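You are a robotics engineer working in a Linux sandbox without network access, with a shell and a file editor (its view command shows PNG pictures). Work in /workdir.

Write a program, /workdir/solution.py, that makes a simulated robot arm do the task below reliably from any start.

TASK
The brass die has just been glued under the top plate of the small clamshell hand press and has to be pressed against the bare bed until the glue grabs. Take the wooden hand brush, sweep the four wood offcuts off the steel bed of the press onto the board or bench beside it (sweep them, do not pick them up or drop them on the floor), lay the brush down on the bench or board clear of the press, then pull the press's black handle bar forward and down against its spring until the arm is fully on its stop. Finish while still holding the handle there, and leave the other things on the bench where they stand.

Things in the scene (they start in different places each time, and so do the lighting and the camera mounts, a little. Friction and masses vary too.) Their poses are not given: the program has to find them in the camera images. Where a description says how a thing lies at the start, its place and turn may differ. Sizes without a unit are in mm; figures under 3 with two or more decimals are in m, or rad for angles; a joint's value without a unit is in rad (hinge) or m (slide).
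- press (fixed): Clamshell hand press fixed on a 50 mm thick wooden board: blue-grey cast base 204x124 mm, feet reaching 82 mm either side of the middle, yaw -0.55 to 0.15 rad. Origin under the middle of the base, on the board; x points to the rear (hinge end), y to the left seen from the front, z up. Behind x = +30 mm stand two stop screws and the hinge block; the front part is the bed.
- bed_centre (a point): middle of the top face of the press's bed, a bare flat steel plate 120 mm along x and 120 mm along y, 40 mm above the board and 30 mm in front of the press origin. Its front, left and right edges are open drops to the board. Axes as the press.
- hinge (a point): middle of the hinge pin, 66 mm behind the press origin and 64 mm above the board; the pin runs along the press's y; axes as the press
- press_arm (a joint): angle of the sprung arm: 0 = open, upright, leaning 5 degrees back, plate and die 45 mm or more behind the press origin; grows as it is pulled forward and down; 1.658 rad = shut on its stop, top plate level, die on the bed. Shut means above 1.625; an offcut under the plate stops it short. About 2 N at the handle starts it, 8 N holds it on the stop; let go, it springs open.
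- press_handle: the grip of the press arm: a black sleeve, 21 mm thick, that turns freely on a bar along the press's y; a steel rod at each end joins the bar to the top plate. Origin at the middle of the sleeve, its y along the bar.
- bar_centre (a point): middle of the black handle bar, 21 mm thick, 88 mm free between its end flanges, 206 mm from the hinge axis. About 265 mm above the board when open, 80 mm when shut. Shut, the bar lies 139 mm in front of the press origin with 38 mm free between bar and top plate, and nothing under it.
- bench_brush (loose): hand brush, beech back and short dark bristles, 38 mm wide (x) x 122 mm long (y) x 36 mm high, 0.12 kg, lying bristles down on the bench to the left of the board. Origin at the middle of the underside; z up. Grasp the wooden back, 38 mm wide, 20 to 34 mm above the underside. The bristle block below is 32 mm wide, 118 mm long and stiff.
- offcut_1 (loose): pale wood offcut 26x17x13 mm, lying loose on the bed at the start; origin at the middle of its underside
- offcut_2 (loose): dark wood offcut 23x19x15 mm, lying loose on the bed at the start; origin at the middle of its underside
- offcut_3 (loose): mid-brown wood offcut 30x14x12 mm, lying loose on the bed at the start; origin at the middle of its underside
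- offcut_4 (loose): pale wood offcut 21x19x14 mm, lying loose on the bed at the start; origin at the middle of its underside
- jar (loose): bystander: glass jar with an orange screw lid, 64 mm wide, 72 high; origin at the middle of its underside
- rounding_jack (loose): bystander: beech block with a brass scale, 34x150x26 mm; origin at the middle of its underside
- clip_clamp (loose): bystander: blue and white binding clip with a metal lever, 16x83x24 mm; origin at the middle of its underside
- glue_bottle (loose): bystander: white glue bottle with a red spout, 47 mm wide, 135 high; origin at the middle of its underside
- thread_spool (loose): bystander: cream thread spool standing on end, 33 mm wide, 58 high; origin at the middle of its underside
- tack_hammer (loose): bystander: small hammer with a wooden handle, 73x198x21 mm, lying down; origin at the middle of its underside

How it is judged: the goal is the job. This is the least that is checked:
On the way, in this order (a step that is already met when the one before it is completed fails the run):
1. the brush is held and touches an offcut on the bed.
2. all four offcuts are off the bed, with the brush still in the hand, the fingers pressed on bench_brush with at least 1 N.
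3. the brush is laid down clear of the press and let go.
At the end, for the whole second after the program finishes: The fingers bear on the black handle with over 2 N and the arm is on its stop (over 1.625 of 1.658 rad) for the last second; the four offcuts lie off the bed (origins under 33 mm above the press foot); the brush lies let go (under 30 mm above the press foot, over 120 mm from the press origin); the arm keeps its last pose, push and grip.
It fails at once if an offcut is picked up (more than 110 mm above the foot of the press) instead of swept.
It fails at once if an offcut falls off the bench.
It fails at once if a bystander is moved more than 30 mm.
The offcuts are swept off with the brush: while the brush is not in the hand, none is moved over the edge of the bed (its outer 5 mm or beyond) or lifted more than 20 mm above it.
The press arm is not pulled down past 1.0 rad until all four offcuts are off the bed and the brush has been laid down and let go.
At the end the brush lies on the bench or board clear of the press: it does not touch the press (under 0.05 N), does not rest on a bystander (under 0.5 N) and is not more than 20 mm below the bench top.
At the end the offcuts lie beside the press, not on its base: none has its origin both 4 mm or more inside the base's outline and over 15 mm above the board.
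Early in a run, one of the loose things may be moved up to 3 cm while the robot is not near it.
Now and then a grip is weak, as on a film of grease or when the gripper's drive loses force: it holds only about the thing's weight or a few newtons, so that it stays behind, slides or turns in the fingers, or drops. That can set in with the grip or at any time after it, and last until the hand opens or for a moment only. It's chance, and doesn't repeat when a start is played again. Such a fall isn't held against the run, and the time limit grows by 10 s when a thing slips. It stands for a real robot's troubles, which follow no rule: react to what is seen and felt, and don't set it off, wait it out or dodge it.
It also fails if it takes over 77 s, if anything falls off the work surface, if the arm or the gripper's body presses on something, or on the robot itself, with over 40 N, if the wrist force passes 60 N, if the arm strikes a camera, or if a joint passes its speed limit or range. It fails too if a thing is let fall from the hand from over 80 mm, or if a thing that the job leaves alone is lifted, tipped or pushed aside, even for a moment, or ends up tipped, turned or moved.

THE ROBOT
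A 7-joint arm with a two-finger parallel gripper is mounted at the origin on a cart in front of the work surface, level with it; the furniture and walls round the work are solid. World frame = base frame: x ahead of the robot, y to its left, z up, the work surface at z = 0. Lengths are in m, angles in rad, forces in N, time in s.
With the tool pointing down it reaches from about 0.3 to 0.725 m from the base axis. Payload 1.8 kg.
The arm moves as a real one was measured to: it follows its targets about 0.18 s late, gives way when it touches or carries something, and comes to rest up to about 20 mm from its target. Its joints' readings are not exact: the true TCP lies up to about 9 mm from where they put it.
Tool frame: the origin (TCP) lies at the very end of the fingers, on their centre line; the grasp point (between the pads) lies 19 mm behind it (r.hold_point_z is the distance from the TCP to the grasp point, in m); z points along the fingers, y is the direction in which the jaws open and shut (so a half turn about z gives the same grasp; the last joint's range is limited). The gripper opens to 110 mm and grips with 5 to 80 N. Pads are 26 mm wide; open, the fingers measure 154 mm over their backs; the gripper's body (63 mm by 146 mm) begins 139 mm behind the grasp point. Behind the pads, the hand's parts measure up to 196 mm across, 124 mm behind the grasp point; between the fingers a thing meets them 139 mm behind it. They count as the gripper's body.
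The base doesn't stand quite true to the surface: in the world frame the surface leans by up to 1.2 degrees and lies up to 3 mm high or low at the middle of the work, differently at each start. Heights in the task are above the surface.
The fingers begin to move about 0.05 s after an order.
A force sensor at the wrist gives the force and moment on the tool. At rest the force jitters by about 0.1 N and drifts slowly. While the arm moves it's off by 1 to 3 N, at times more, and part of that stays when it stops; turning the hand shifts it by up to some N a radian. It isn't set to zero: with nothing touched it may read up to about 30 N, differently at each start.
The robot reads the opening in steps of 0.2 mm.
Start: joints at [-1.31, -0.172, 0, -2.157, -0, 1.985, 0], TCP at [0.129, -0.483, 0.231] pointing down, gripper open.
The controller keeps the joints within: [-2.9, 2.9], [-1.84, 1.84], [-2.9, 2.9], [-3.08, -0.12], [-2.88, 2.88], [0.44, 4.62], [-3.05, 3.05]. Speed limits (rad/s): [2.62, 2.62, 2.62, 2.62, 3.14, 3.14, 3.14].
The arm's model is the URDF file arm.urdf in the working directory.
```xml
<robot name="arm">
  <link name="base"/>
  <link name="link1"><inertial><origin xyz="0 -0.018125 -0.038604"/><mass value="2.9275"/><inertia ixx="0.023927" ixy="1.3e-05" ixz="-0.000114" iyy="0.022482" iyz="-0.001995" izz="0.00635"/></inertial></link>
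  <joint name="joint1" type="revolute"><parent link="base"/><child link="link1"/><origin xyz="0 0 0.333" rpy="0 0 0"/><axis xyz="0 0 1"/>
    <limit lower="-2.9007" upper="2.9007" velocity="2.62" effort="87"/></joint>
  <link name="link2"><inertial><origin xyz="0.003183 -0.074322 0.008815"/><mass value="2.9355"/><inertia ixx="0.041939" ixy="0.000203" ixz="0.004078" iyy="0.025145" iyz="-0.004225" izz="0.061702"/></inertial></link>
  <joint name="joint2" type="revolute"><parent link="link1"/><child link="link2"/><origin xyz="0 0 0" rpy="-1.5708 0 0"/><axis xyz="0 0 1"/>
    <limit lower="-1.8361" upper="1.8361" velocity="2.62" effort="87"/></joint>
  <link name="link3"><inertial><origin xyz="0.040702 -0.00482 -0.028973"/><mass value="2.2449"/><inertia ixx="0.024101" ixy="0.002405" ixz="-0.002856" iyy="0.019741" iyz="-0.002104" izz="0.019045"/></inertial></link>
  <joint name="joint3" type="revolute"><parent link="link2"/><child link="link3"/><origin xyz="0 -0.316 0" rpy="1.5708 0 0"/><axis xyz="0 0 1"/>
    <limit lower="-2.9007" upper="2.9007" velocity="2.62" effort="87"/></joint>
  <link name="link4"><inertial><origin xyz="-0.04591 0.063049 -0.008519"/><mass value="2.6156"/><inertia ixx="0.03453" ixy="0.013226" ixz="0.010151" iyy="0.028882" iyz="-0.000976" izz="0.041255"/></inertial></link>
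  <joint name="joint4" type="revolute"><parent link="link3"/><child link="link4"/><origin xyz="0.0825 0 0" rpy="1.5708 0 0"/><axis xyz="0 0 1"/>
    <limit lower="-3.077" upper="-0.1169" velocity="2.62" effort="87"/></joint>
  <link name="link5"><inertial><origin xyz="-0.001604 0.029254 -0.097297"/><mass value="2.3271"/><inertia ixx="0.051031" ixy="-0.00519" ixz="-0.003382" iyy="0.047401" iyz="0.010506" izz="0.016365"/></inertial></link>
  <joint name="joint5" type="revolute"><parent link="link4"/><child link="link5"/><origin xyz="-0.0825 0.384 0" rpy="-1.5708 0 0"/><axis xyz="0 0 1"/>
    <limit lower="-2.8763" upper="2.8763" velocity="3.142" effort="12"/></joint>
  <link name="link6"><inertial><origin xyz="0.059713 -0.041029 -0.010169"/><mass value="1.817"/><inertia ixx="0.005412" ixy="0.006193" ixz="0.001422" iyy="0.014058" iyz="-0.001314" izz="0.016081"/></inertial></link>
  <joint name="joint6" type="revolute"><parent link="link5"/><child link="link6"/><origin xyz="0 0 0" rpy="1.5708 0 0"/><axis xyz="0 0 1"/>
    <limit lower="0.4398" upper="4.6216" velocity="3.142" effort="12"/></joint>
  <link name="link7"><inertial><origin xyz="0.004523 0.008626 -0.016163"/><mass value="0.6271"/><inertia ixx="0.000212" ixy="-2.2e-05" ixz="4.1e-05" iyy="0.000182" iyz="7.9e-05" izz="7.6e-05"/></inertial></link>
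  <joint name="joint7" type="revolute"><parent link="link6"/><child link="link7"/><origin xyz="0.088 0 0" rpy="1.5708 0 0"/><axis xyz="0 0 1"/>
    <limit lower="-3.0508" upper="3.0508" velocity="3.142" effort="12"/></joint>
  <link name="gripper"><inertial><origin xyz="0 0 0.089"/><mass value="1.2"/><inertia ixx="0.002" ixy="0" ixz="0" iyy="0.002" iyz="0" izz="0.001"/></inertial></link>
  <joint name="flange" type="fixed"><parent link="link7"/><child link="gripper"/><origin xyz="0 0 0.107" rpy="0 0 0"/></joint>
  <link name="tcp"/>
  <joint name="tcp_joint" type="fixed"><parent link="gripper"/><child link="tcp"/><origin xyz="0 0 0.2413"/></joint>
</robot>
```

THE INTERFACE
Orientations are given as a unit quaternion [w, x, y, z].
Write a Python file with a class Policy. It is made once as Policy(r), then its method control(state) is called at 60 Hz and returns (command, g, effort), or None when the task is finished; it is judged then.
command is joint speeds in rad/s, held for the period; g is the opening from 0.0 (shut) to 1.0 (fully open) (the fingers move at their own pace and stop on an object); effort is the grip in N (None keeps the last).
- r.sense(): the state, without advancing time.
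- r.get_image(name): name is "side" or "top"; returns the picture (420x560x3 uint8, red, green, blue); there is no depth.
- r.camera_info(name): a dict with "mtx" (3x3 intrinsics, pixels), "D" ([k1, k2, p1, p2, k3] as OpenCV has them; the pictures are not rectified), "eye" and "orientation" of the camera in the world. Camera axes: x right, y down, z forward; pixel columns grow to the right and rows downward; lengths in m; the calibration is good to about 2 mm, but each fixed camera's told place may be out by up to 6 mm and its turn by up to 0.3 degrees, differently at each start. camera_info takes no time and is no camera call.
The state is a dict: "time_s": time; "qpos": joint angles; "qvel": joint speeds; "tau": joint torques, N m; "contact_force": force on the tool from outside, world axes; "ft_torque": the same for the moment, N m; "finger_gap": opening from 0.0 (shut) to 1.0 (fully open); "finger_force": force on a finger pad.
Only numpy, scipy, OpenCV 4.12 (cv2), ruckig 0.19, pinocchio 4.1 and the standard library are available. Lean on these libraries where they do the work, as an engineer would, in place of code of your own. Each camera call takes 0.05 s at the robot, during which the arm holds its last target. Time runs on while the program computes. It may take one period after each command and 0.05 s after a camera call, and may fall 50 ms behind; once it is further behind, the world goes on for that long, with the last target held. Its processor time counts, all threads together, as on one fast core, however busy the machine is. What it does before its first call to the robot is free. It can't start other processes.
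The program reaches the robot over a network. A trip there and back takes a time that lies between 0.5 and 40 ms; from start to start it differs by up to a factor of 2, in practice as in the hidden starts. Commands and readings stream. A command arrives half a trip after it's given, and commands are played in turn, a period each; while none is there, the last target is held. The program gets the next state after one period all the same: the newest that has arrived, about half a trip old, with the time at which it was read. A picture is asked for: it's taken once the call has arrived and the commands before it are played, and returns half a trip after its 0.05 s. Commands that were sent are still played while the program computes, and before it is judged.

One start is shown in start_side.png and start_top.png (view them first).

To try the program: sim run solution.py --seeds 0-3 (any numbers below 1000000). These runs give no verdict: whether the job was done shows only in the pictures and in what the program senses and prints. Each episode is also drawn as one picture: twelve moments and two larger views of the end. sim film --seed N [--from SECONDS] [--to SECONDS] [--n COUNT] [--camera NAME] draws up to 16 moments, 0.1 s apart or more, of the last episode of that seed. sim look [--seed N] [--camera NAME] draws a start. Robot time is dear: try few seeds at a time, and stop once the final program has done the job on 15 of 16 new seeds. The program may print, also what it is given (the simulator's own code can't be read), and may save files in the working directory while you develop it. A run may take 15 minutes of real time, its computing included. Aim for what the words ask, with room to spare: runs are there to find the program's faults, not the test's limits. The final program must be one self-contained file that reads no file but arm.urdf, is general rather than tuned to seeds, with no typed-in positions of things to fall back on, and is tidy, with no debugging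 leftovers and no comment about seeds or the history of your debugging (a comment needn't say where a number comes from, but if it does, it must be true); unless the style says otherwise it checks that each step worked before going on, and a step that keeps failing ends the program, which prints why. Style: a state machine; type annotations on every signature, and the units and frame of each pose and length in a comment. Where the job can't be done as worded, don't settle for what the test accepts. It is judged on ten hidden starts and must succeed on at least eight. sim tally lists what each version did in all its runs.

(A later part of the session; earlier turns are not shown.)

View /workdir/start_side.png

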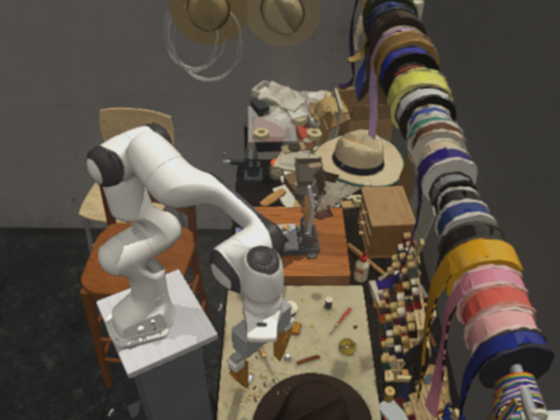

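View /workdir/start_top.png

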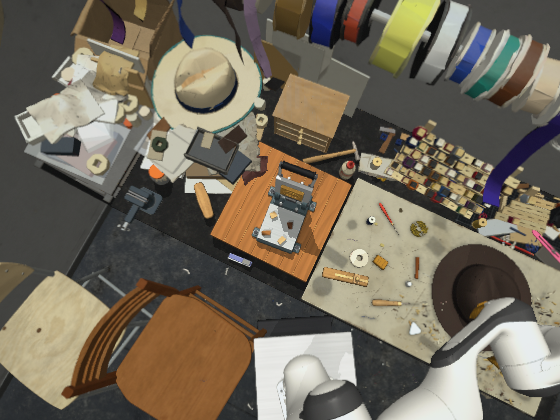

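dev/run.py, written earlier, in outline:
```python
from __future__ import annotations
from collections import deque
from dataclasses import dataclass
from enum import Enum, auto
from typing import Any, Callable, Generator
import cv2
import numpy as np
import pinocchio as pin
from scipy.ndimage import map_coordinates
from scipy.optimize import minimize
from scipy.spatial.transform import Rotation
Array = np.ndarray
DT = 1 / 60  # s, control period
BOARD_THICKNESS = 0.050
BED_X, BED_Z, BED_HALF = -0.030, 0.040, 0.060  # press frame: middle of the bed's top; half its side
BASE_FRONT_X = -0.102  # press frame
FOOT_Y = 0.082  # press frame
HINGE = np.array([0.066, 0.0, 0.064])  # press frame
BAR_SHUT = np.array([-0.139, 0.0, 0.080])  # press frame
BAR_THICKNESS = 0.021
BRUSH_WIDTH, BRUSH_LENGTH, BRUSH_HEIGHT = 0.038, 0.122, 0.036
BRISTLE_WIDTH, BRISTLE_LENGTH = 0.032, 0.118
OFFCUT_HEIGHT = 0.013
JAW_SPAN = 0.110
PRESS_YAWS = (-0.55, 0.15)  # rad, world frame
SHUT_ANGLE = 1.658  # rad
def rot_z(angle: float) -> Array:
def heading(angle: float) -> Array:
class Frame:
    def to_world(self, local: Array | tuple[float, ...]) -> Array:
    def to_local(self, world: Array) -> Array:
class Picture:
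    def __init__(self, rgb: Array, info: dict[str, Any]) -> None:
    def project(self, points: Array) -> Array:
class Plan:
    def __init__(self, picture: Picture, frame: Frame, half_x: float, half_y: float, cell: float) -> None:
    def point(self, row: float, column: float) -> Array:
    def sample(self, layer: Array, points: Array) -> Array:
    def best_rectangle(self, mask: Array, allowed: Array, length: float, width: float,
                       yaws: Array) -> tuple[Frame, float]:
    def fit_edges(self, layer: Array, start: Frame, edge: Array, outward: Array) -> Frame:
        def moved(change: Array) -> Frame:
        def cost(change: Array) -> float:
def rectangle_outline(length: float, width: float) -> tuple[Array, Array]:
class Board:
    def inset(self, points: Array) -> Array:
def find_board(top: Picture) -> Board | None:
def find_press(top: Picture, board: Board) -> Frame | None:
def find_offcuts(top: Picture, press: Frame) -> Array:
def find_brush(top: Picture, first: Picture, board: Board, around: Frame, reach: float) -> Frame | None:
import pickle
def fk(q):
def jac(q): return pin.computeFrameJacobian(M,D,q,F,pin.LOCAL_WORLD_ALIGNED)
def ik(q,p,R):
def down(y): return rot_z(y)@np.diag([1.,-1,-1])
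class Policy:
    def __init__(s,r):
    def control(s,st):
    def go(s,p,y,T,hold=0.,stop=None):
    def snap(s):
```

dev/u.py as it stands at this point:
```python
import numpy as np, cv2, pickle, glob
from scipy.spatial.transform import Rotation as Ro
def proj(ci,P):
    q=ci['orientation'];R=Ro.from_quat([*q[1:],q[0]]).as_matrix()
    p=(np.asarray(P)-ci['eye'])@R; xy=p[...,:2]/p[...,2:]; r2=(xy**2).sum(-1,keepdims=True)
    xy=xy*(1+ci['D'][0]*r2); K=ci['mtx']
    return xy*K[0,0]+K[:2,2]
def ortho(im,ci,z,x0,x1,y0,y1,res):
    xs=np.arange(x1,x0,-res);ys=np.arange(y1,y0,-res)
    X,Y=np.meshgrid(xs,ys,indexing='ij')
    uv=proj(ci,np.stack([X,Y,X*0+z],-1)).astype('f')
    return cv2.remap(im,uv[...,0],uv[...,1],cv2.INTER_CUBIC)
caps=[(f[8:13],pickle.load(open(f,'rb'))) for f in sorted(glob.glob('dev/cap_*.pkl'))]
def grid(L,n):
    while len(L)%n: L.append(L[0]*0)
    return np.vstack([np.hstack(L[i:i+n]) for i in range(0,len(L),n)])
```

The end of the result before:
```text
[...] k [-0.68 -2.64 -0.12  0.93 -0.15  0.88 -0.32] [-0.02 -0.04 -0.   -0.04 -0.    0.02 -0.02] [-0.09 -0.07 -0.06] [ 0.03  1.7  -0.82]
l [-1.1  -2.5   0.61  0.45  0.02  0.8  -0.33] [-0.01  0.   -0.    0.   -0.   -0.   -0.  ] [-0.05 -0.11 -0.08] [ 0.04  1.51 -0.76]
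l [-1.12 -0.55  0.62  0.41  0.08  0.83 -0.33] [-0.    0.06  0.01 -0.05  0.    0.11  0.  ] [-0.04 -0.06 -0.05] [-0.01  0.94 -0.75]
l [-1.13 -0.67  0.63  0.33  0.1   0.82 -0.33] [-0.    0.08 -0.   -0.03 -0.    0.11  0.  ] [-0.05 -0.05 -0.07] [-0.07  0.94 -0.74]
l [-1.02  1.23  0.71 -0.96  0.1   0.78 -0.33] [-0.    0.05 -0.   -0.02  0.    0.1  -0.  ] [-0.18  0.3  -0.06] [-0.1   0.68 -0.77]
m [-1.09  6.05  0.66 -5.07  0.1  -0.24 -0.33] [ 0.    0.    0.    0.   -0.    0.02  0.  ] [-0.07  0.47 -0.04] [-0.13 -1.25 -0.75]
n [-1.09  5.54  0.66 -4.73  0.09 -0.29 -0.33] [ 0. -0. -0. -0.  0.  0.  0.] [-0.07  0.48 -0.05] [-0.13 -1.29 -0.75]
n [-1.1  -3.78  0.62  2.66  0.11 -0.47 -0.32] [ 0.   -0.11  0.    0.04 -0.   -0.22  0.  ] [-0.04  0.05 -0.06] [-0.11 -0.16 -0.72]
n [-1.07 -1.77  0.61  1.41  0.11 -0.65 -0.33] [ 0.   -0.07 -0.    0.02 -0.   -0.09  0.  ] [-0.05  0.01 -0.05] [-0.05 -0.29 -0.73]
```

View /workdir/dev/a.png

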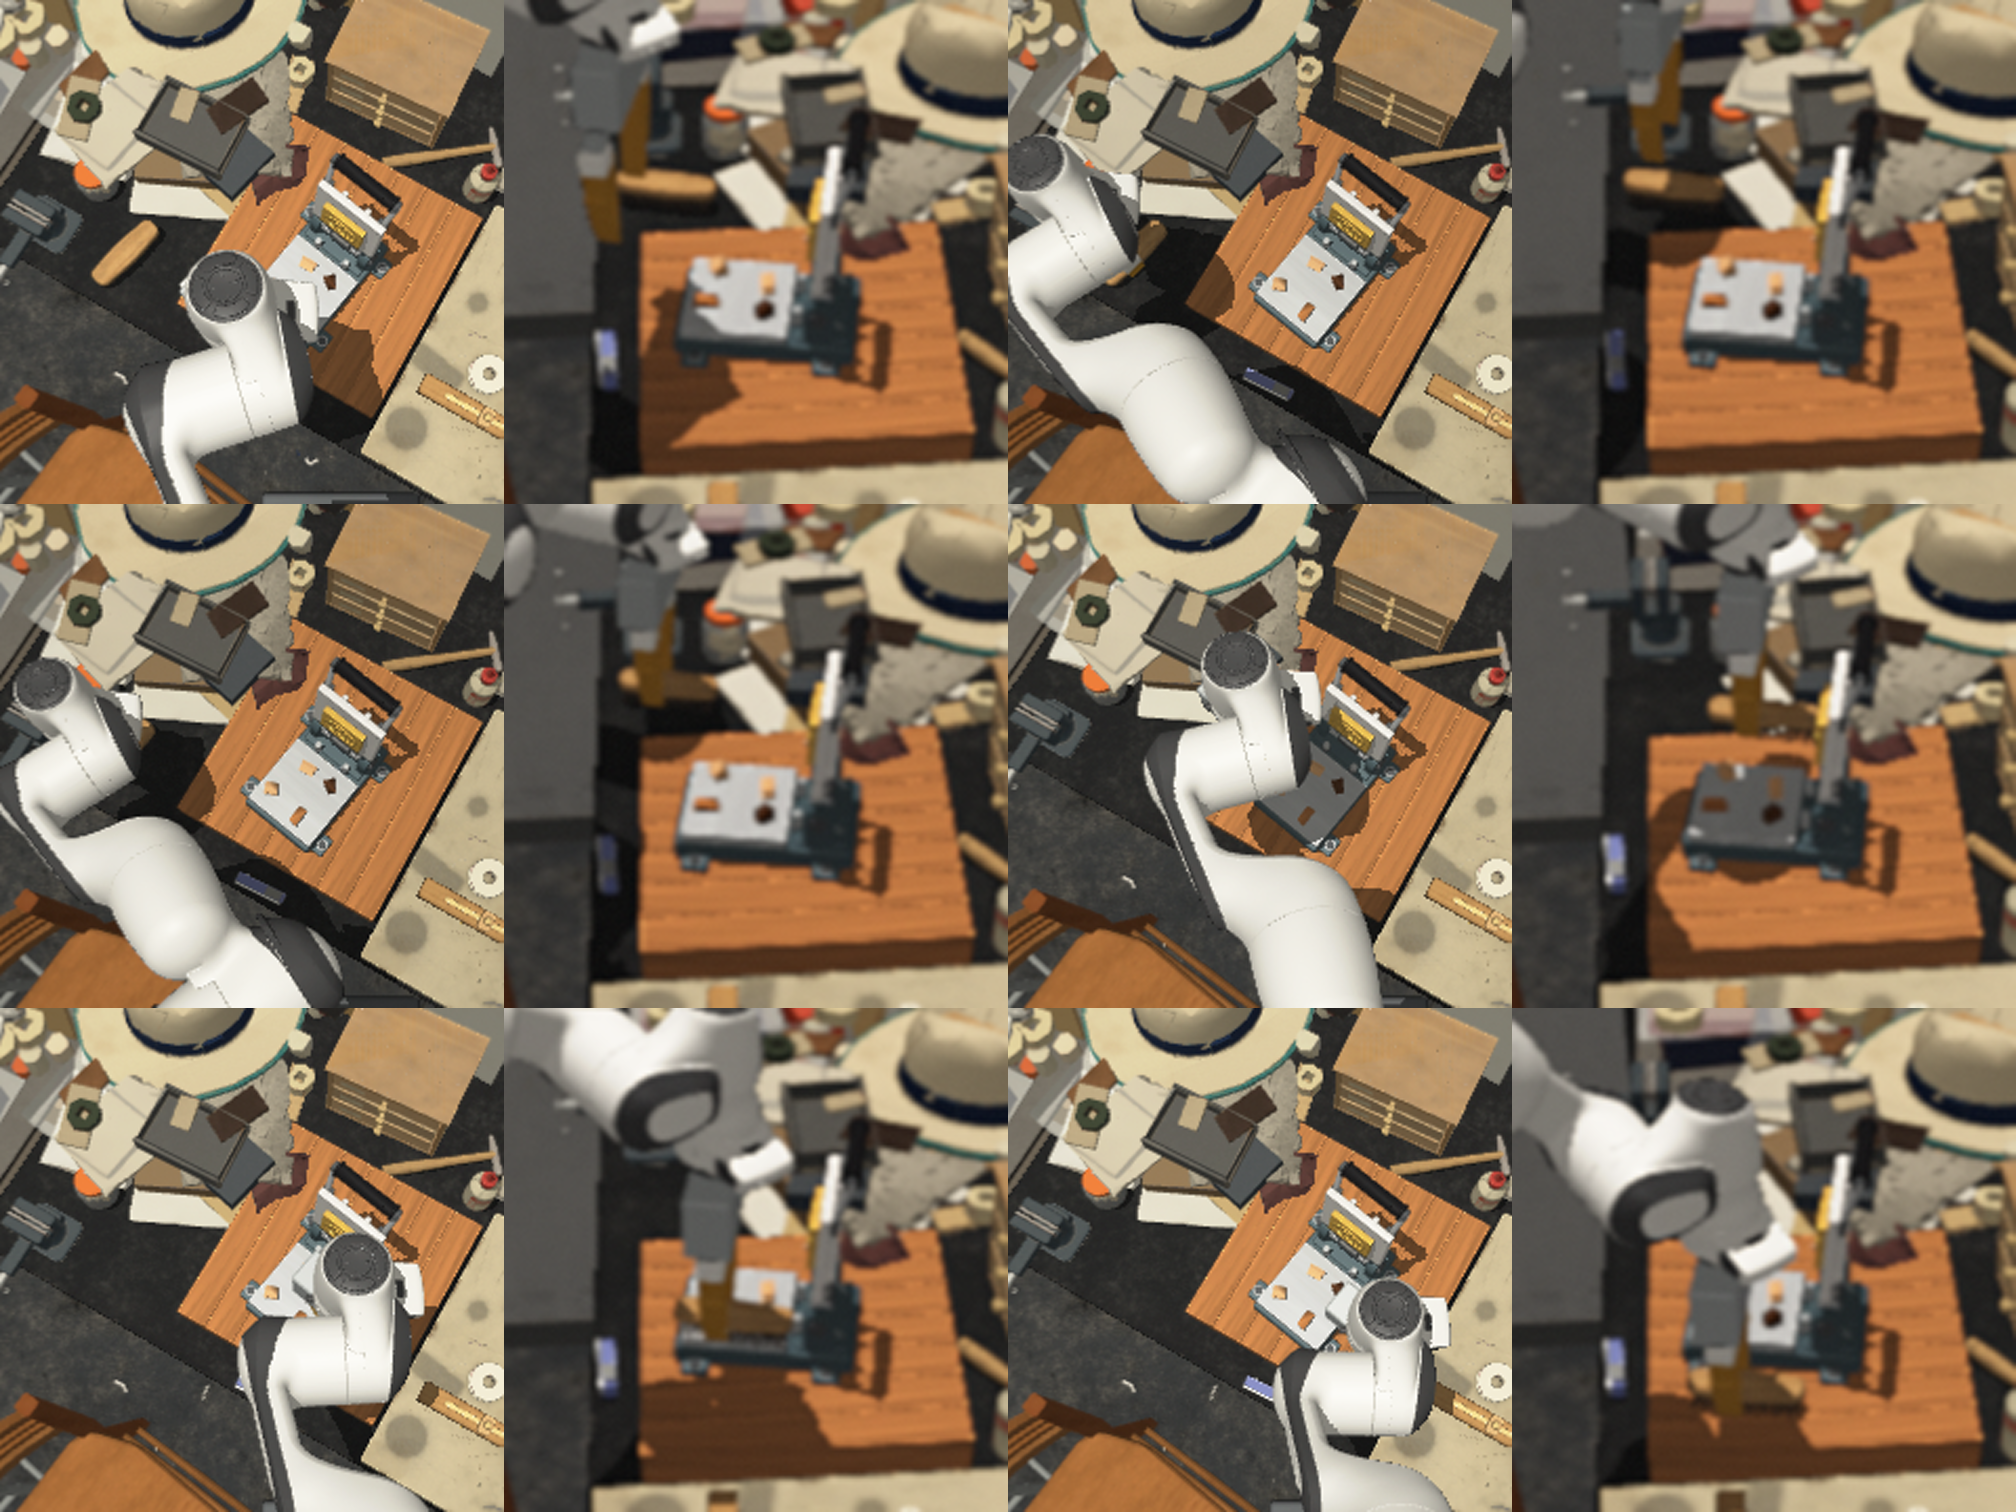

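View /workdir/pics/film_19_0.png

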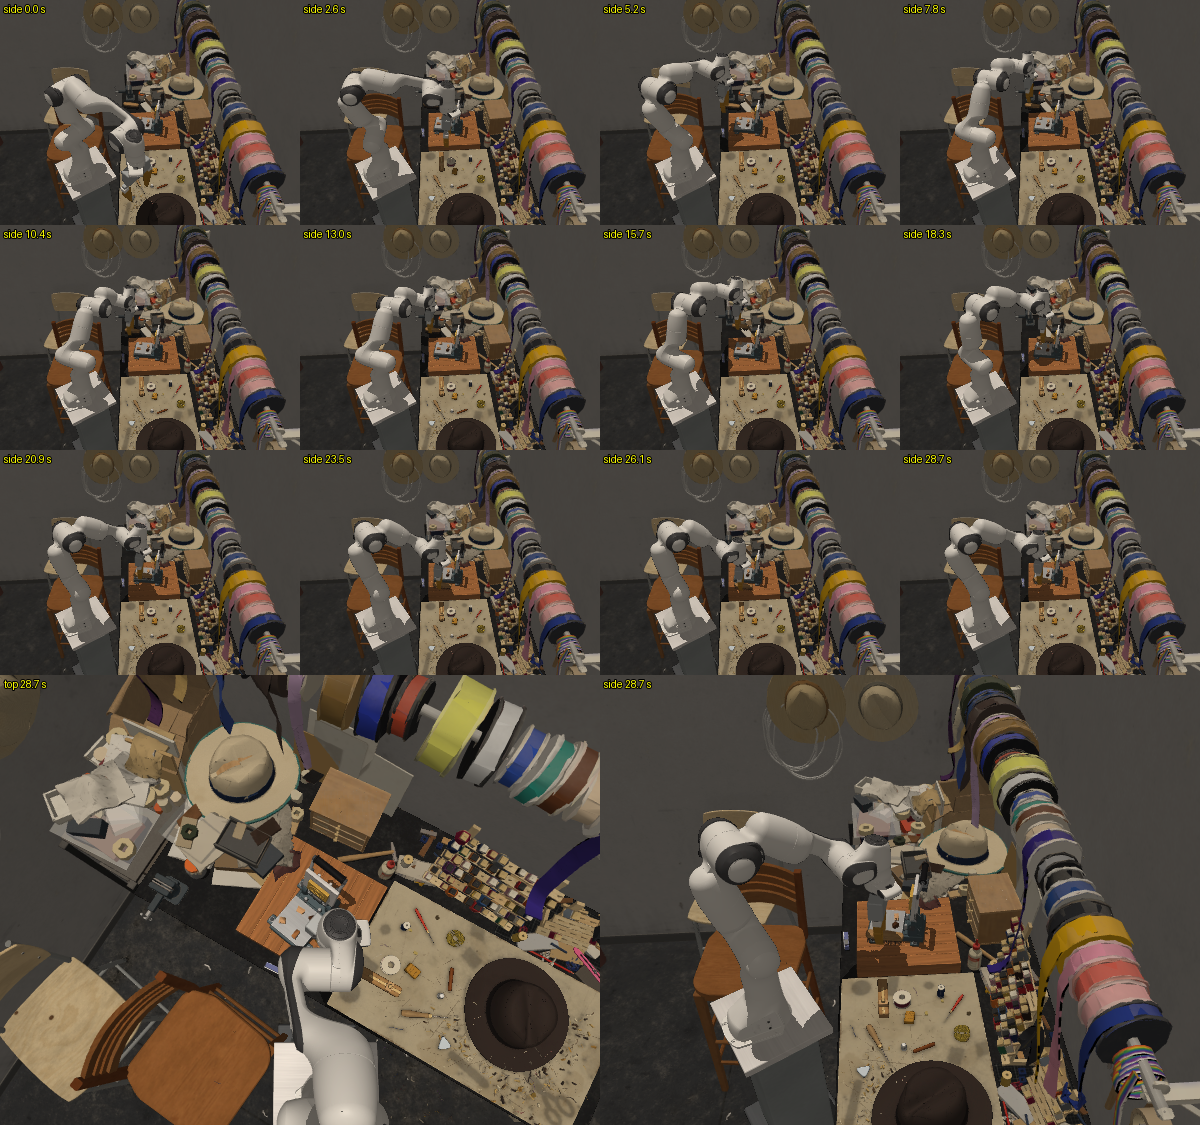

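```bash
cd /workdir; cat > dev/an3.py <<'E'
import sys;sys.path.insert(0,'dev')
from run import *
from u import grid,caps
np.set_printoptions(precision=3,suppress=True,linewidth=220)
log,ims=pickle.load(open('dev/exp.pkl','rb'))
first=Picture(*dict(caps)['28171']['top']);b=find_board(first)
for p in (first,Picture(*ims[0][0])): print(find_brush(p,first,b,Frame(np.array([.58,.38,.033]),0),.08))
L=[]
for t,s,q in ims[1:]:
    P=Picture(*s);T=fk(q);c=P.project(T.translation).astype(int);im=cv2.resize(s[0][c[1]-40:c[1]+25,c[0]-32:c[0]+33,::-1],None,fx=9,fy=9,interpolation=cv2.INTER_CUBIC)
    im=(255*(im/255)**.7).astype('u1')
    for a in ([0,0,0],[.061,0,-.025],[-.061,0,-.025],[0,.019,0]):
        cv2.circle(im,tuple(((P.project(T.act(np.array(a,float)))-c+[32.5,40.5])*9).astype(int)),3,(0,255,0),-1)
    L.append(im)
cv2.imwrite('dev/a.png',grid(L,3))
Q=np.array([l['qpos'] for l in log]);V=np.array([l['qvel'] for l in log]);QC=np.array([l['qc'] for l in log]);TA=np.array([l['tau'] for l in log]);t=np.array([l['time_s'] for l in log])
print(np.unique(np.diff(t).round(3),return_counts=True),np.diff(Q[-10:],axis=0).std(0)*1e3,V[-10:].std(0))
G=np.array([pin.computeGeneralizedGravity(M,D,q).copy() for q in Q])
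for fr in('gripper','tcp'):
  JJ=[pin.computeFrameJacobian(M,D,q,M.getFrameId(fr),pin.LOCAL_WORLD_ALIGNED).copy() for q in Q]
  for d in (1,2,3,4,5):
    A=[];b=[]
    for i in range(6,len(log)):
        e=QC[i-d]-Q[i];v=V[i];J=JJ[i]
        A.append(np.hstack([np.diag(e),np.diag(-v),np.c_[J[:3].T@J[:3]@e,J[3:].T@J[3:]@e,-J[:3].T@J[:3]@v,-J[3:].T@J[3:]@v],np.eye(7)]));b.append(TA[i]-G[i])
    A=np.array(A);b=np.array(b);x=np.linalg.lstsq(A.reshape(-1,25),b.ravel(),rcond=None)[0]
    print(fr,d,x.round(1),(A@x-b).std(0))
from scipy.signal import savgol_filter
AC=savgol_filter(V,7,2,deriv=1,delta=1/60,axis=0)
R=np.array([TA[i]-pin.rnea(M,D,Q[i],V[i],AC[i]) for i in range(len(Q))])
free=np.array([l['tag'] in 'abchijk' for l in log])
for j in range(7):
    m=free&(abs(V[:,j])>.015);A=np.c_[np.sign(V[m,j]),V[m,j],AC[m,j],np.ones(m.sum())];x=np.linalg.lstsq(A,R[m,j],rcond=None)[0];print(j,x,(A@x-R[m,j]).std())
E
python3 dev/an3.py
```

View /workdir/dev/a.png

```text
score 0.8647926449775696
Frame(origin=array([0.58 , 0.387, 0.033]), yaw=2.375277308942682)
score 0.8664829134941101
Frame(origin=array([0.583, 0.369, 0.033]), yaw=2.3771399080052484)
(array([0.017, 0.133, 0.25 ]), array([1579,    6,    1])) [0.015 0.013 0.016 0.013 0.011 0.028 0.019] [0.001 0.001 0.001 0.001 0.001 0.002 0.001]
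gripper 1 [ 31.8  30.1  36.3  17.4  29.7  21.6   8.3   5.9   7.8   6.7   4.8   4.3   3.    1.6 311.8  15.8  50.8   3.5  -0.4  -0.3  -0.3   0.1   0.    0.    0.1] [0.399 0.699 0.442 0.484 0.108 0.099 0.067]
gripper 2 [ 33.2  30.1  39.4  19.7  31.2  22.5   8.7   5.7   7.6   6.8   5.2   4.3   2.9   1.5 335.   15.8  50.1   3.2  -0.4  -0.3  -0.3   0.1   0.    0.    0.1] [0.321 0.565 0.365 0.387 0.088 0.082 0.051]
gripper 3 [ 34.4  30.   42.2  21.9  32.5  23.3   9.    5.4   7.4   6.6   5.5   4.1   2.8   1.4 355.9  15.8  48.3   2.9  -0.4  -0.2  -0.3   0.1   0.    0.    0.1] [0.237 0.436 0.28  0.29  0.066 0.064 0.036]
gripper 4 [ 35.3  29.9  44.6  23.9  33.4  24.    9.3   4.9   7.1   6.2   5.7   3.8   2.6   1.3 373.8  15.8  45.4   2.5  -0.4  -0.2  -0.3   0.2   0.    0.    0.1] [0.153 0.315 0.188 0.197 0.043 0.048 0.023]
gripper 5 [ 35.9  30.   46.4  25.3  34.   24.5   9.5   4.4   6.8   5.7   5.6   3.3   2.3   1.2 387.9  15.7  41.5   2.2  -0.4  -0.2  -0.3   0.2   0.    0.    0.1] [0.088 0.216 0.1   0.112 0.022 0.035 0.014]
tcp 1 [ 37.7  49.9  41.2   5.9  23.8  26.6  15.5   7.4  10.7   8.    2.7   4.6   5.6   2.6 255.3  -1.1  41.7   0.6  -0.3  -0.3  -0.2   0.1  -0.    0.1   0. ] [0.34  0.688 0.305 0.664 0.358 0.415 0.12 ]
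tcp 2 [ 39.   51.7  44.    8.5  26.4  27.8  17.1   7.1  10.5   8.    3.5   4.9   5.5   2.7 270.6  -2.7  40.5   0.3  -0.3  -0.3  -0.2   0.1  -0.    0.1   0. ] [0.299 0.568 0.268 0.598 0.322 0.421 0.115]
tcp 3 [ 39.9  53.4  46.4  11.4  28.6  28.8  18.6   6.7  10.2   7.7   4.2   5.    5.3   2.7 284.   -4.1  38.4   0.1  -0.3  -0.3  -0.2   0.1  -0.1   0.1   0. ] [0.274 0.455 0.246 0.535 0.283 0.425 0.109]
tcp 4 [ 40.4  54.9  48.3  14.4  30.3  29.5  19.9   6.1   9.9   7.3   4.9   4.8   5.    2.6 294.7  -5.3  35.6   0.   -0.3  -0.3  -0.2   0.1  -0.1   0.1   0.1] [0.272 0.358 0.248 0.481 0.241 0.427 0.103]
tcp 5 [ 40.8  56.2  49.6  17.1  31.4  30.   21.    5.5   9.4   6.6   5.3   4.4   4.6   2.4 302.7  -6.2  32.1  -0.   -0.3  -0.3  -0.2   0.2  -0.1   0.1   0.1] [0.294 0.289 0.275 0.439 0.2   0.428 0.097]
0 [ 0.858 -0.525  0.03  -0.275] 0.09811367964964246
1 [ 1.344 -0.374  0.158 -1.652] 0.6564645919470031
2 [ 0.666  0.037  0.111 -0.304] 0.23729566836595642
3 [ 0.674 -0.286  0.087  1.038] 0.16310524061306217
4 [ 0.872 -0.166  0.076  0.168] 0.019696854747546205
5 [ 0.743 -0.036  0.065  0.07 ] 0.03288986257367501
6 [ 0.332 -0.006  0.04   0.002] 0.009949847661205307
```

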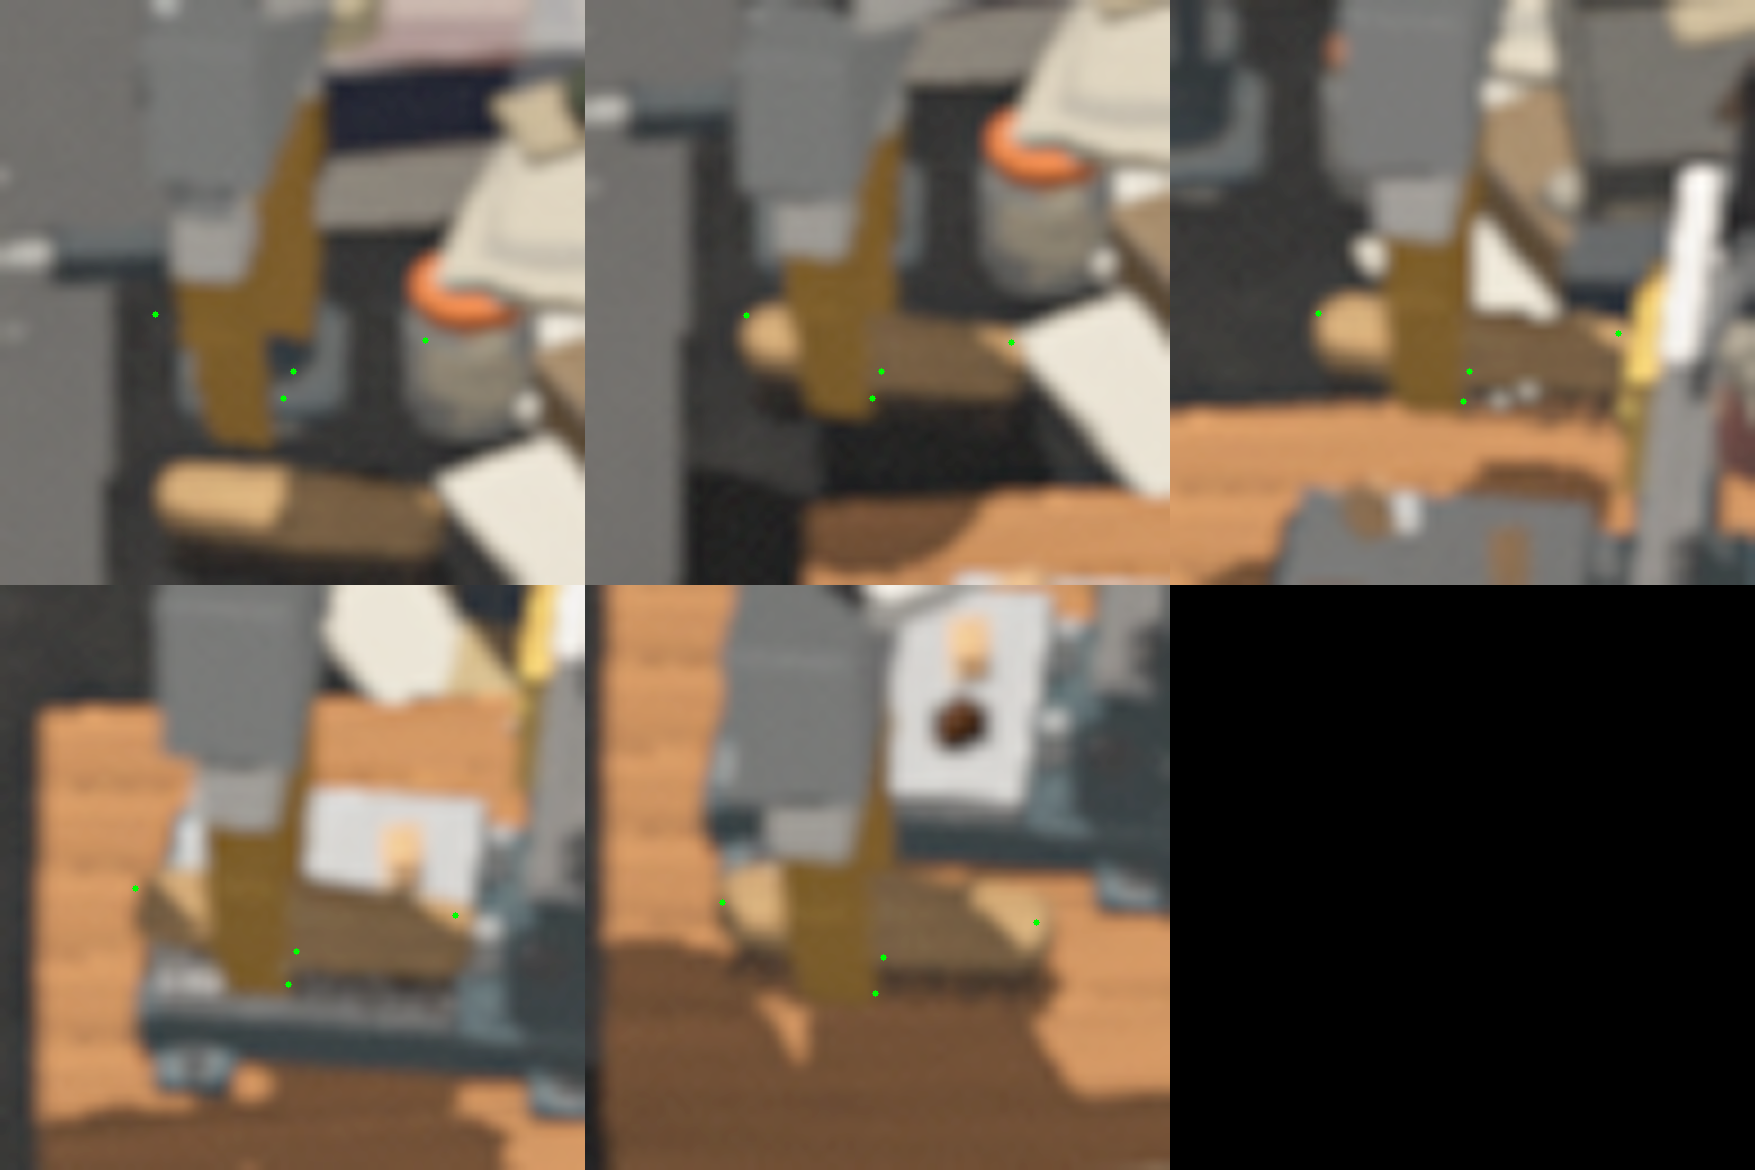

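```bash
cd /workdir; sed -i "s/for fr in('gripper','tcp')/for fr in('gripper',)/; s/for d in (1,2,3,4,5)/for d in (5,6,7,8)/; s/range(6,len(log))/range(9,len(log))/" dev/an3.py; cat >> dev/an3.py <<'E'
for i in range(0,len(Q),25):
    if free[i]: print(log[i]['tag'],Q[i,[1,3]],V[i,:4],R[i,:4])
E
python3 dev/an3.py | tail -62
```

```text
score 0.8647926449775696
Frame(origin=array([0.58 , 0.387, 0.033]), yaw=2.375277308942682)
score 0.8664829134941101
Frame(origin=array([0.583, 0.369, 0.033]), yaw=2.3771399080052484)
(array([0.017, 0.133, 0.25 ]), array([1579,    6,    1])) [0.015 0.013 0.016 0.013 0.011 0.028 0.019] [0.001 0.001 0.001 0.001 0.001 0.002 0.001]
gripper 5 [ 35.9  30.   46.4  25.3  34.   24.5   9.5   4.4   6.8   5.7   5.6   3.3   2.3   1.2 387.9  15.7  41.5   2.2  -0.4  -0.2  -0.3   0.2   0.    0.    0.1] [0.087 0.215 0.1   0.112 0.022 0.035 0.014]
gripper 6 [ 36.3  30.1  47.7  26.   34.3  24.8   9.7   3.8   6.5   4.9   5.3   2.7   2.    1.1 398.2  15.6  36.8   1.9  -0.4  -0.2  -0.3   0.2   0.    0.    0.1] [0.095 0.169 0.06  0.062 0.014 0.028 0.014]
gripper 7 [ 36.4  30.3  48.5  26.   34.2  25.    9.8   3.2   6.2   4.    4.9   2.    1.6   0.9 404.8  15.4  31.3   1.6  -0.4  -0.2  -0.3   0.2   0.    0.    0.1] [0.159 0.206 0.123 0.099 0.03  0.033 0.02 ]
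gripper 8 [ 36.4  30.5  48.7  25.3  33.8  25.    9.9   2.6   5.8   3.1   4.3   1.2   1.2   0.8 408.4  15.2  25.3   1.3  -0.4  -0.2  -0.3   0.2   0.    0.    0.1] [0.228 0.29  0.202 0.165 0.05  0.045 0.026]
0 [ 0.858 -0.525  0.03  -0.275] 0.09811367964964246
1 [ 1.344 -0.374  0.158 -1.652] 0.6564645919470031
2 [ 0.666  0.037  0.111 -0.304] 0.23729566836595642
3 [ 0.674 -0.286  0.087  1.038] 0.16310524061306217
4 [ 0.872 -0.166  0.076  0.168] 0.019696854747546205
5 [ 0.743 -0.036  0.065  0.07 ] 0.03288986257367501
6 [ 0.332 -0.006  0.04   0.002] 0.009949847661205307
a [-0.171 -2.158] [-0.002 -0.002 -0.002 -0.   ] [-0.192  0.076 -0.222  0.306]
a [-0.18  -2.176] [ 0.185 -0.143  0.129 -0.191] [ 0.378 -1.71   0.383  0.015]
a [-0.32  -2.313] [ 0.561 -0.393  0.249 -0.346] [ 0.231 -1.454  0.18   0.175]
a [-0.41  -2.389] [ 0.622 -0.014  0.111 -0.004] [ 0.184 -1.289  0.172  0.338]
a [-0.409 -2.389] [ 0.25   0.018 -0.139 -0.   ] [ 0.284  0.078 -1.496  1.514]
a [-0.402 -2.389] [ 0.143  0.012 -0.132  0.004] [ 0.434  0.051 -1.306  1.597]
b [-0.4   -2.388] [ 0.093  0.    -0.052  0.   ] [ 0.417 -0.223 -1.338  1.269]
b [-0.415 -2.403] [ 0.43  -0.134  0.252 -0.118] [ 0.425 -1.826  0.344  0.043]
b [-0.458 -2.431] [0.598 0.004 0.238 0.003] [ 0.351 -1.03   0.232  1.436]
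b [-0.41  -2.381] [0.427 0.242 0.003 0.214] [ 0.416 -0.253 -1.002  1.514]
b [-0.35  -2.338] [ 0.231  0.029 -0.266  0.008] [ 0.56  -0.38  -1.065  1.579]
b [-0.347 -2.338] [ 0.144  0.004 -0.124 -0.   ] [ 0.64  -0.502 -1.042  1.558]
c [-0.319 -2.325] [0.167 0.272 0.001 0.134] [ 0.701 -0.464 -0.789  1.777]
c [-0.074 -2.17 ] [0.272 0.822 0.001 0.617] [ 0.542 -0.625  0.355  1.723]
c [ 0.282 -1.85 ] [ 0.211  0.798 -0.028  0.826] [ 0.543 -0.682 -0.851  1.489]
c [ 0.517 -1.59 ] [ 0.071  0.227 -0.058  0.278] [ 0.383 -0.796 -0.805  1.33 ]
c [ 0.535 -1.558] [ 0.022  0.    -0.025  0.01 ] [ 0.527 -1.35  -0.764  1.573]
h [ 0.649 -1.582] [-0.002 -0.022 -0.001  0.004] [ 0.531 -3.72  -0.738  1.83 ]
h [ 0.588 -1.551] [-0.    -0.243 -0.     0.137] [ 0.559 -3.375 -0.71   1.651]
h [ 0.514 -1.499] [ 0.001 -0.065  0.     0.06 ] [ 0.616 -3.773 -0.649  2.031]
i [ 0.511 -1.495] [-0.     0.001 -0.001 -0.   ] [ 0.6   -2.27  -0.671  1.399]
i [ 0.505 -1.509] [-0.05  -0.106 -0.073 -0.198] [-1.118 -4.099 -0.7    0.478]
i [ 0.388 -1.686] [-0.275 -0.369 -0.062 -0.535] [-0.81  -3.859 -0.636  0.64 ]
i [ 0.253 -1.882] [-0.258 -0.247 -0.034 -0.348] [-0.966 -3.545 -0.863  0.644]
i [ 0.192 -1.966] [-0.03  -0.044 -0.001 -0.059] [-1.054 -3.404  0.288  0.571]
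i [ 0.189 -1.971] [-0.031  0.     0.03   0.   ] [-1.159 -3.292  0.724  0.517]
j [ 0.189 -1.971] [-0.012 -0.003  0.01  -0.004] [-1.18  -3.482  0.717  0.498]
j [ 0.166 -2.005] [-0.061 -0.121 -0.003 -0.164] [-1.145 -3.46   0.5    0.496]
j [ 0.096 -2.097] [-0.098 -0.202 -0.002 -0.259] [-1.116 -3.311 -0.169  0.506]
j [ 0.007 -2.21 ] [-0.122 -0.223  0.004 -0.27 ] [-1.095 -3.122 -0.947  0.506]
j [-0.081 -2.314] [-0.114 -0.196 -0.012 -0.223] [-1.062 -2.93  -1.033  0.482]
j [-0.149 -2.389] [-0.085 -0.125 -0.001 -0.132] [-1.111 -2.783 -0.919  0.467]
j [-0.178 -2.42 ] [-0.012 -0.017  0.001 -0.019] [-1.088 -2.709  0.182  0.47 ]
j [-0.179 -2.421] [-0.016 -0.002  0.015  0.001] [-1.091 -2.624  0.657  0.436]
k [-0.18  -2.423] [-0.032 -0.014  0.001 -0.048] [-1.184 -2.766  0.429  0.411]
k [-0.205 -2.492] [-0.129 -0.086  0.    -0.206] [-1.028 -2.625 -1.08   0.449]
k [-0.225 -2.527] [-0.    -0.012  0.002 -0.   ] [-1.024 -2.52   0.017  0.434]
```

```bash
cd /workdir; cat > dev/p2.py <<'E'


# ------------------------------------------------------------------------------------- arm

@dataclass
class Pose:
    """A tool pose: the TCP (m, world frame), and the turn (rad) of a tool that points down.

    yaw is the heading of the tool's x; tilt then turns the tool about that axis.
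    """
    position: Array
    yaw: float
    tilt: float = 0.0

    @property
    def rotation(self) -> Array:
        return pin.rpy.rpyToMatrix(np.pi + self.tilt, 0.0, self.yaw)

    @property
    def vector(self) -> Array:
        return np.r_[self.position, self.yaw, self.tilt]

    def shifted(self, offset: Array) -> Pose:
        """The same pose moved by an offset (m, world frame)."""
        return Pose(self.position + offset, self.yaw, self.tilt)


class Arm:
    """Kinematics, and a servo that makes the soft, lagging arm follow a stream of tool poses.

    The arm acts as springs and dampers between its joints and their targets, so the servo asks
    for a torque by setting the targets ahead. Its constants were fitted to logged motion.
    """
    JOINT_SPRING = np.diag([37.0, 30, 48, 25, 34, 25, 10])  # N m/rad
    JOINT_DAMPER = np.diag([4.0, 6, 5, 5, 3, 2, 1])  # N m s/rad
    FLANGE_SPRING = np.diag([400.0, 400, 400, 15, 15, 15])  # N/m, N m/rad
    FLANGE_DAMPER = np.diag([37.0, 37, 37, 2, 2, 2])  # N s/m, N m s/rad
    FRICTION = np.array([0.8, 1.3, 0.7, 0.6, 0.8, 0.75, 0.3])  # N m
    DELAY = 6  # periods from a command to the reading that shows it
    MOVING = [0, 1, 3, 4, 5, 6]  # the third joint is kept still
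    MAX_SPEED = 2.2  # rad/s
    KP,KI,LAM,V0,FF=0.4,2.5,2.0,0.02,0.85

    def __init__(self) -> None:
        self.model = pin.buildModelFromUrdf("arm.urdf")
        self.data = self.model.createData()
        self.tcp, self.flange = self.model.getFrameId("tcp"), self.model.getFrameId("gripper")

    def start(self, joints: Array) -> None:
        """Take over the arm at rest at these joint angles (rad)."""
        self.target = joints.copy()  # rad, the sum of the commands sent
        self.wanted = deque([joints.copy()] * self.DELAY, maxlen=self.DELAY)  # rad, newest last
        self.speed = np.zeros(7)  # rad/s, wanted
        self.trim = np.zeros(7)  # N m, integral term
        placement = self.placement(joints)
        self.pose = Pose(placement.translation, float(pin.rpy.matrixToRpy(placement.rotation)[2]))

    def placement(self, joints: Array) -> pin.SE3:
        """The tool frame in the world frame."""
        pin.forwardKinematics(self.model, self.data, joints)
        return pin.updateFramePlacement(self.model, self.data, self.tcp).copy()

    def jacobian(self, joints: Array, frame: int) -> Array:
        return pin.computeFrameJacobian(self.model, self.data, joints, frame, pin.LOCAL_WORLD_ALIGNED)

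    def solve(self, pose: Pose, joints: Array) -> Array:
        """Joint angles (rad) for a pose, starting from nearby ones."""
        joints, rotation = joints.copy(), pose.rotation
        for _ in range(3):
            now = self.placement(joints)
            error = np.r_[pose.position - now.translation, pin.log3(rotation @ now.rotation.T)]
            jacobian = self.jacobian(joints, self.tcp)[:, self.MOVING]
            joints[self.MOVING] += np.linalg.solve(jacobian.T @ jacobian + 2e-4 * np.eye(6), jacobian.T @ error)
            joints = np.clip(joints, self.model.lowerPositionLimit + 0.06, self.model.upperPositionLimit - 0.06)
        return joints

    def follow(self, pose: Pose, joints: Array, firm: bool, push: Array) -> Array:
        """Joint speeds (rad/s) for one period towards a pose, given the measured joint angles.

        Firm, the position error is worked off; otherwise the arm is left to give way.
        push is a force (N, world frame) to exert at the TCP.
        """
        wanted = self.solve(pose, self.wanted[-1])
        error = self.wanted[0] - joints if firm else np.zeros(7)
        change = 0.5 * ((wanted - self.wanted[-1]) / DT - self.speed)
        self.speed = self.speed + change
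        self.wanted.append(wanted)
        self.pose = pose
        flange = self.jacobian(wanted, self.flange)
        spring = self.JOINT_SPRING + flange.T @ self.FLANGE_SPRING @ flange
        damper = self.JOINT_DAMPER + flange.T @ self.FLANGE_DAMPER @ flange
        self.trim += self.KI * DT * spring @ np.clip(error, -0.02, 0.02)
        torque = (self.trim + self.KP * spring @ error + damper @ self.speed
                  + pin.crba(self.model, self.data, wanted) @ np.clip(change / DT, -6, 6)
                  + self.FF * self.FRICTION * np.tanh((self.speed + self.LAM * error) / self.V0)
                  + self.jacobian(wanted, self.tcp)[:3].T @ push)
        command = (wanted + np.linalg.solve(spring, torque) - self.target) / DT
        command /= max(1.0, np.abs(command).max() / self.MAX_SPEED)
        self.target += command * DT
        return command
E
cat > dev/osim.py <<'E'
import itertools,sys
exec(open('dev/p1.py').read()+open('dev/p2.py').read())
np.set_printoptions(precision=1,suppress=True,linewidth=200)
class Sim:
    def __init__(s,q,delay,fs,ks):
        s.a=Arm();s.q=q.copy();s.v=np.zeros(7);s.t=q.copy();s.queue=deque([np.zeros(7)]*delay);s.f=np.array([.85,1.4,.8,.6,.87,.75,.33])*fs;s.ks=ks;s.z=np.zeros(7)
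    def step(s,c):
        s.queue.append(c);c=s.queue.popleft();a=s.a
        J=a.jacobian(s.q,a.flange);K=(a.JOINT_SPRING+J.T@a.FLANGE_SPRING@J)*s.ks;Dm=a.JOINT_DAMPER+J.T@a.FLANGE_DAMPER@J
        M=pin.crba(a.model,a.data,s.q)+np.eye(7)*.08;Mi=np.linalg.inv(M);h=DT/8
        for i in range(8):
            s.t=s.t+c*h
            s.z=np.clip(s.z+s.v*h/3e-4,-1,1)
            fr=np.clip(s.f*s.z+8*s.v*(abs(s.z)<1),-s.f,s.f)
            s.v=s.v+h*Mi@(K@(s.t-s.q)-Dm@s.v-fr+np.array([.3,1.7,.3,-1,-.17,0,0]));s.q=s.q+s.v*h
def trial(par,delay,fs,ks,verbose=False):
    a=Arm();a.KP,a.KI,a.LAM,a.V0,a.FF=par;q=np.array([-1.31,-.172,0,-2.157,0,1.985,0]);a.start(q);S=Sim(q,delay,fs,ks);out=[]
    for p,y,T,H in [([.42,.15,.23],-.7,2.2,.1),([.58,.38,.09],-.7,1.3,.4),([.58,.38,.01],-.7,1.2,.3),([.58,.38,.14],-.7,.8,0),([.56,.15,.14],-.5,1.3,.3),([.56,.15,.1],-.5,.6,.4),([.46,.02,.1],-.5,3,2)]:
        v0=a.pose.vector;v1=np.r_[p,y,0];n=int(T*60);E=[]
        for i in range(n+int(H*60)):
            u=min(1,(i+1)/n);u=u**3*(10-15*u+6*u*u);v=v0+u*(v1-v0)
            S.step(a.follow(Pose(v[:3],v[3],v[4]),S.q,True,np.zeros(3)))
            E.append((a.placement(S.q).translation-a.placement(a.wanted[0]).translation)*1e3)
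        E=np.array(E);out+=[abs(E).max(),np.linalg.norm(E[-1])]
    return np.r_[out,abs(E[:,2]).max(),abs(E[-60:]).max()]
if __name__=='__main__':
  for par in [(0,2,0,.02,.85),(.4,2.5,0,.02,.85),(.4,2.5,2,.02,.85),(.4,1.5,2,.02,.85),(.8,2.5,1,.02,.85),(.4,2.5,2,.01,.7),(.2,1.5,3,.01,.8),(.6,3.5,0,.01,.85)]:
    print(par)
    for c in [(5,1,1),(3,.7,1.1),(7,1.3,.9),(7,.7,1.1)]: print('  ',c,trial(par,*c))
E
OMP_NUM_THREADS=1 python3 dev/osim.py
```

```text
(0, 2, 0, 0.02, 0.85)
   (5, 1, 1) [7.1 3.7 5.3 4.  4.5 1.2 7.2 7.2 7.1 1.3 3.7 3.8 3.3 0.6 2.9 0.7]
   (3, 0.7, 1.1) [18.6 10.9 10.9  9.9  8.5  4.1 13.3  3.1 11.4  8.6  7.5  2.6  3.9  0.1  2.1  1.3]
   (7, 1.3, 0.9) [27.   9.5 17.  19.5 14.   8.7 22.  10.4 14.2 13.5 12.7  2.1  8.9  1.1  3.6  1.1]
   (7, 0.7, 1.1) [13.   8.  11.   5.1  5.4  1.6 12.7 13.1 13.1  2.7  8.1  5.3  4.7  0.4  2.9  0.5]
(0.4, 2.5, 0, 0.02, 0.85)
   (5, 1, 1) [5.8 2.3 4.9 1.5 2.2 0.4 8.4 7.7 7.  1.3 3.3 2.  3.6 0.5 1.3 0.7]
   (3, 0.7, 1.1) [13.6  8.4  7.9  8.   6.8  2.3 11.1  5.   9.   5.6  4.9  2.2  2.8  0.2  1.7  0.9]
   (7, 1.3, 0.9) [21.1  6.8 15.6 12.1 13.5  2.  17.6 15.8 19.1  7.  10.2  6.7  7.2  0.7  6.2  0.7]
   (7, 0.7, 1.1) [ 9.7  4.6  8.1  5.   4.   1.4 14.7 14.9 14.1  1.   8.4  2.2  2.7  0.2  2.1  0.4]
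(0.4, 2.5, 2, 0.02, 0.85)
   (5, 1, 1) [5.7 2.2 4.9 2.7 3.  0.7 8.4 7.8 7.1 1.2 3.2 2.1 2.7 0.4 1.1 0.4]
   (3, 0.7, 1.1) [13.6  7.7  7.3  6.1  4.5  2.5 11.1  5.   8.6  4.1  5.3  2.1  2.3  0.2  1.6  0.5]
   (7, 1.3, 0.9) [21.   6.6 15.3  9.  11.6  3.4 17.2 17.  20.1  5.5  9.7  6.3  6.4  0.5  5.4  0.4]
   (7, 0.7, 1.1) [ 9.8  4.2  6.6  4.7  4.1  1.1 14.8 15.  14.4  1.9  8.6  5.4  5.4  0.1  5.4  0.2]
(0.4, 1.5, 2, 0.02, 0.85)
   (5, 1, 1) [5.7 1.3 4.5 1.6 2.6 0.9 7.4 6.9 6.3 0.7 2.9 2.  2.5 0.4 1.2 0.8]
   (3, 0.7, 1.1) [13.   6.7  8.5  4.9  4.3  2.5 12.7  2.9  9.6  4.6  6.1  2.2  2.   0.6  1.   1. ]
   (7, 1.3, 0.9) [19.4  5.6 12.8  8.8  9.7  3.5 18.7 12.2 14.9  5.7 11.   3.2  6.2  0.8  2.2  1. ]
   (7, 0.7, 1.1) [ 9.7  4.3  5.9  2.7  3.7  1.5 12.6 12.9 12.2  0.7  7.8  4.3  4.2  0.2  4.2  0.3]
(0.8, 2.5, 1, 0.02, 0.85)
   (5, 1, 1) [4.9 2.7 4.4 0.6 1.9 1.  9.  6.7 5.8 0.3 4.  2.6 2.2 0.3 0.9 0.5]
   (3, 0.7, 1.1) [10.6  6.2  6.4  5.3  3.9  1.9  9.9  5.7  7.1  3.9  4.2  1.4  1.8  0.3  1.3  0.5]
   (7, 1.3, 0.9) [15.6  8.6 13.7  5.4  8.   2.  21.  21.1 21.9  4.1 10.9  4.9  5.4  0.4  1.8  0.5]
   (7, 0.7, 1.1) [ 7.3  3.5  9.1  1.6  4.3  0.9 15.1 13.7 13.3  4.7  9.9  8.3  8.3  0.4  8.3  0.4]
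(0.4, 2.5, 2, 0.01, 0.7)
   (5, 1, 1) [5.8 1.8 5.9 2.2 3.6 0.7 8.3 7.9 7.4 1.1 3.7 1.6 2.9 0.2 0.9 0.4]
   (3, 0.7, 1.1) [11.9  7.5  7.3  6.   4.3  2.  10.5  4.9  8.4  3.5  4.8  2.   1.8  0.2  1.5  0.5]
   (7, 1.3, 0.9) [22.5  6.3 15.3 10.6 12.8  3.3 18.3 16.6 19.9  5.5 10.6  5.9  6.8  0.8  5.   0.7]
   (7, 0.7, 1.1) [ 9.6  4.5  7.3  4.6  3.7  0.9 14.8 15.1 14.6  1.6  7.6  4.2  4.3  0.2  4.3  0.2]
(0.2, 1.5, 3, 0.01, 0.8)
   (5, 1, 1) [6.2 1.3 4.9 0.9 2.6 0.4 7.  6.9 6.6 0.7 3.1 1.8 2.1 0.4 1.1 0.4]
   (3, 0.7, 1.1) [14.6  7.8 10.1  4.4  4.3  2.4 14.1  2.7 10.9  5.2  6.5  2.   1.7  0.5  1.2  0.9]
   (7, 1.3, 0.9) [22.5  6.1 13.6 11.1 10.3  4.1 20.5  9.  14.   8.1 11.6  2.8  6.7  1.3  3.3  1.2]
   (7, 0.7, 1.1) [11.   4.6  6.6  4.   3.3  0.9 11.6 12.  11.7  0.9  6.   2.9  2.8  0.4  2.8  0.5]
(0.6, 3.5, 0, 0.01, 0.85)
   (5, 1, 1) [5.2 3.4 5.2 2.1 2.4 1.1 9.8 8.5 7.6 2.1 3.1 2.6 3.2 0.3 1.6 0.5]
   (3, 0.7, 1.1) [11.4  6.9  7.   7.6  6.5  2.   9.3  7.4  8.9  4.2  4.1  2.3  2.1  0.1  2.1  0.6]
   (7, 1.3, 0.9) [18.5  9.6 20.1  8.2 12.6  6.4 18.7 18.4 20.8  3.8 10.7  7.3  5.9  0.5  5.5  0.5]
   (7, 0.7, 1.1) [ 9.7  4.2  7.9  3.8  4.2  0.8 17.1 16.7 15.8  0.9  9.   4.8  5.2  0.2  5.2  0.3]
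```

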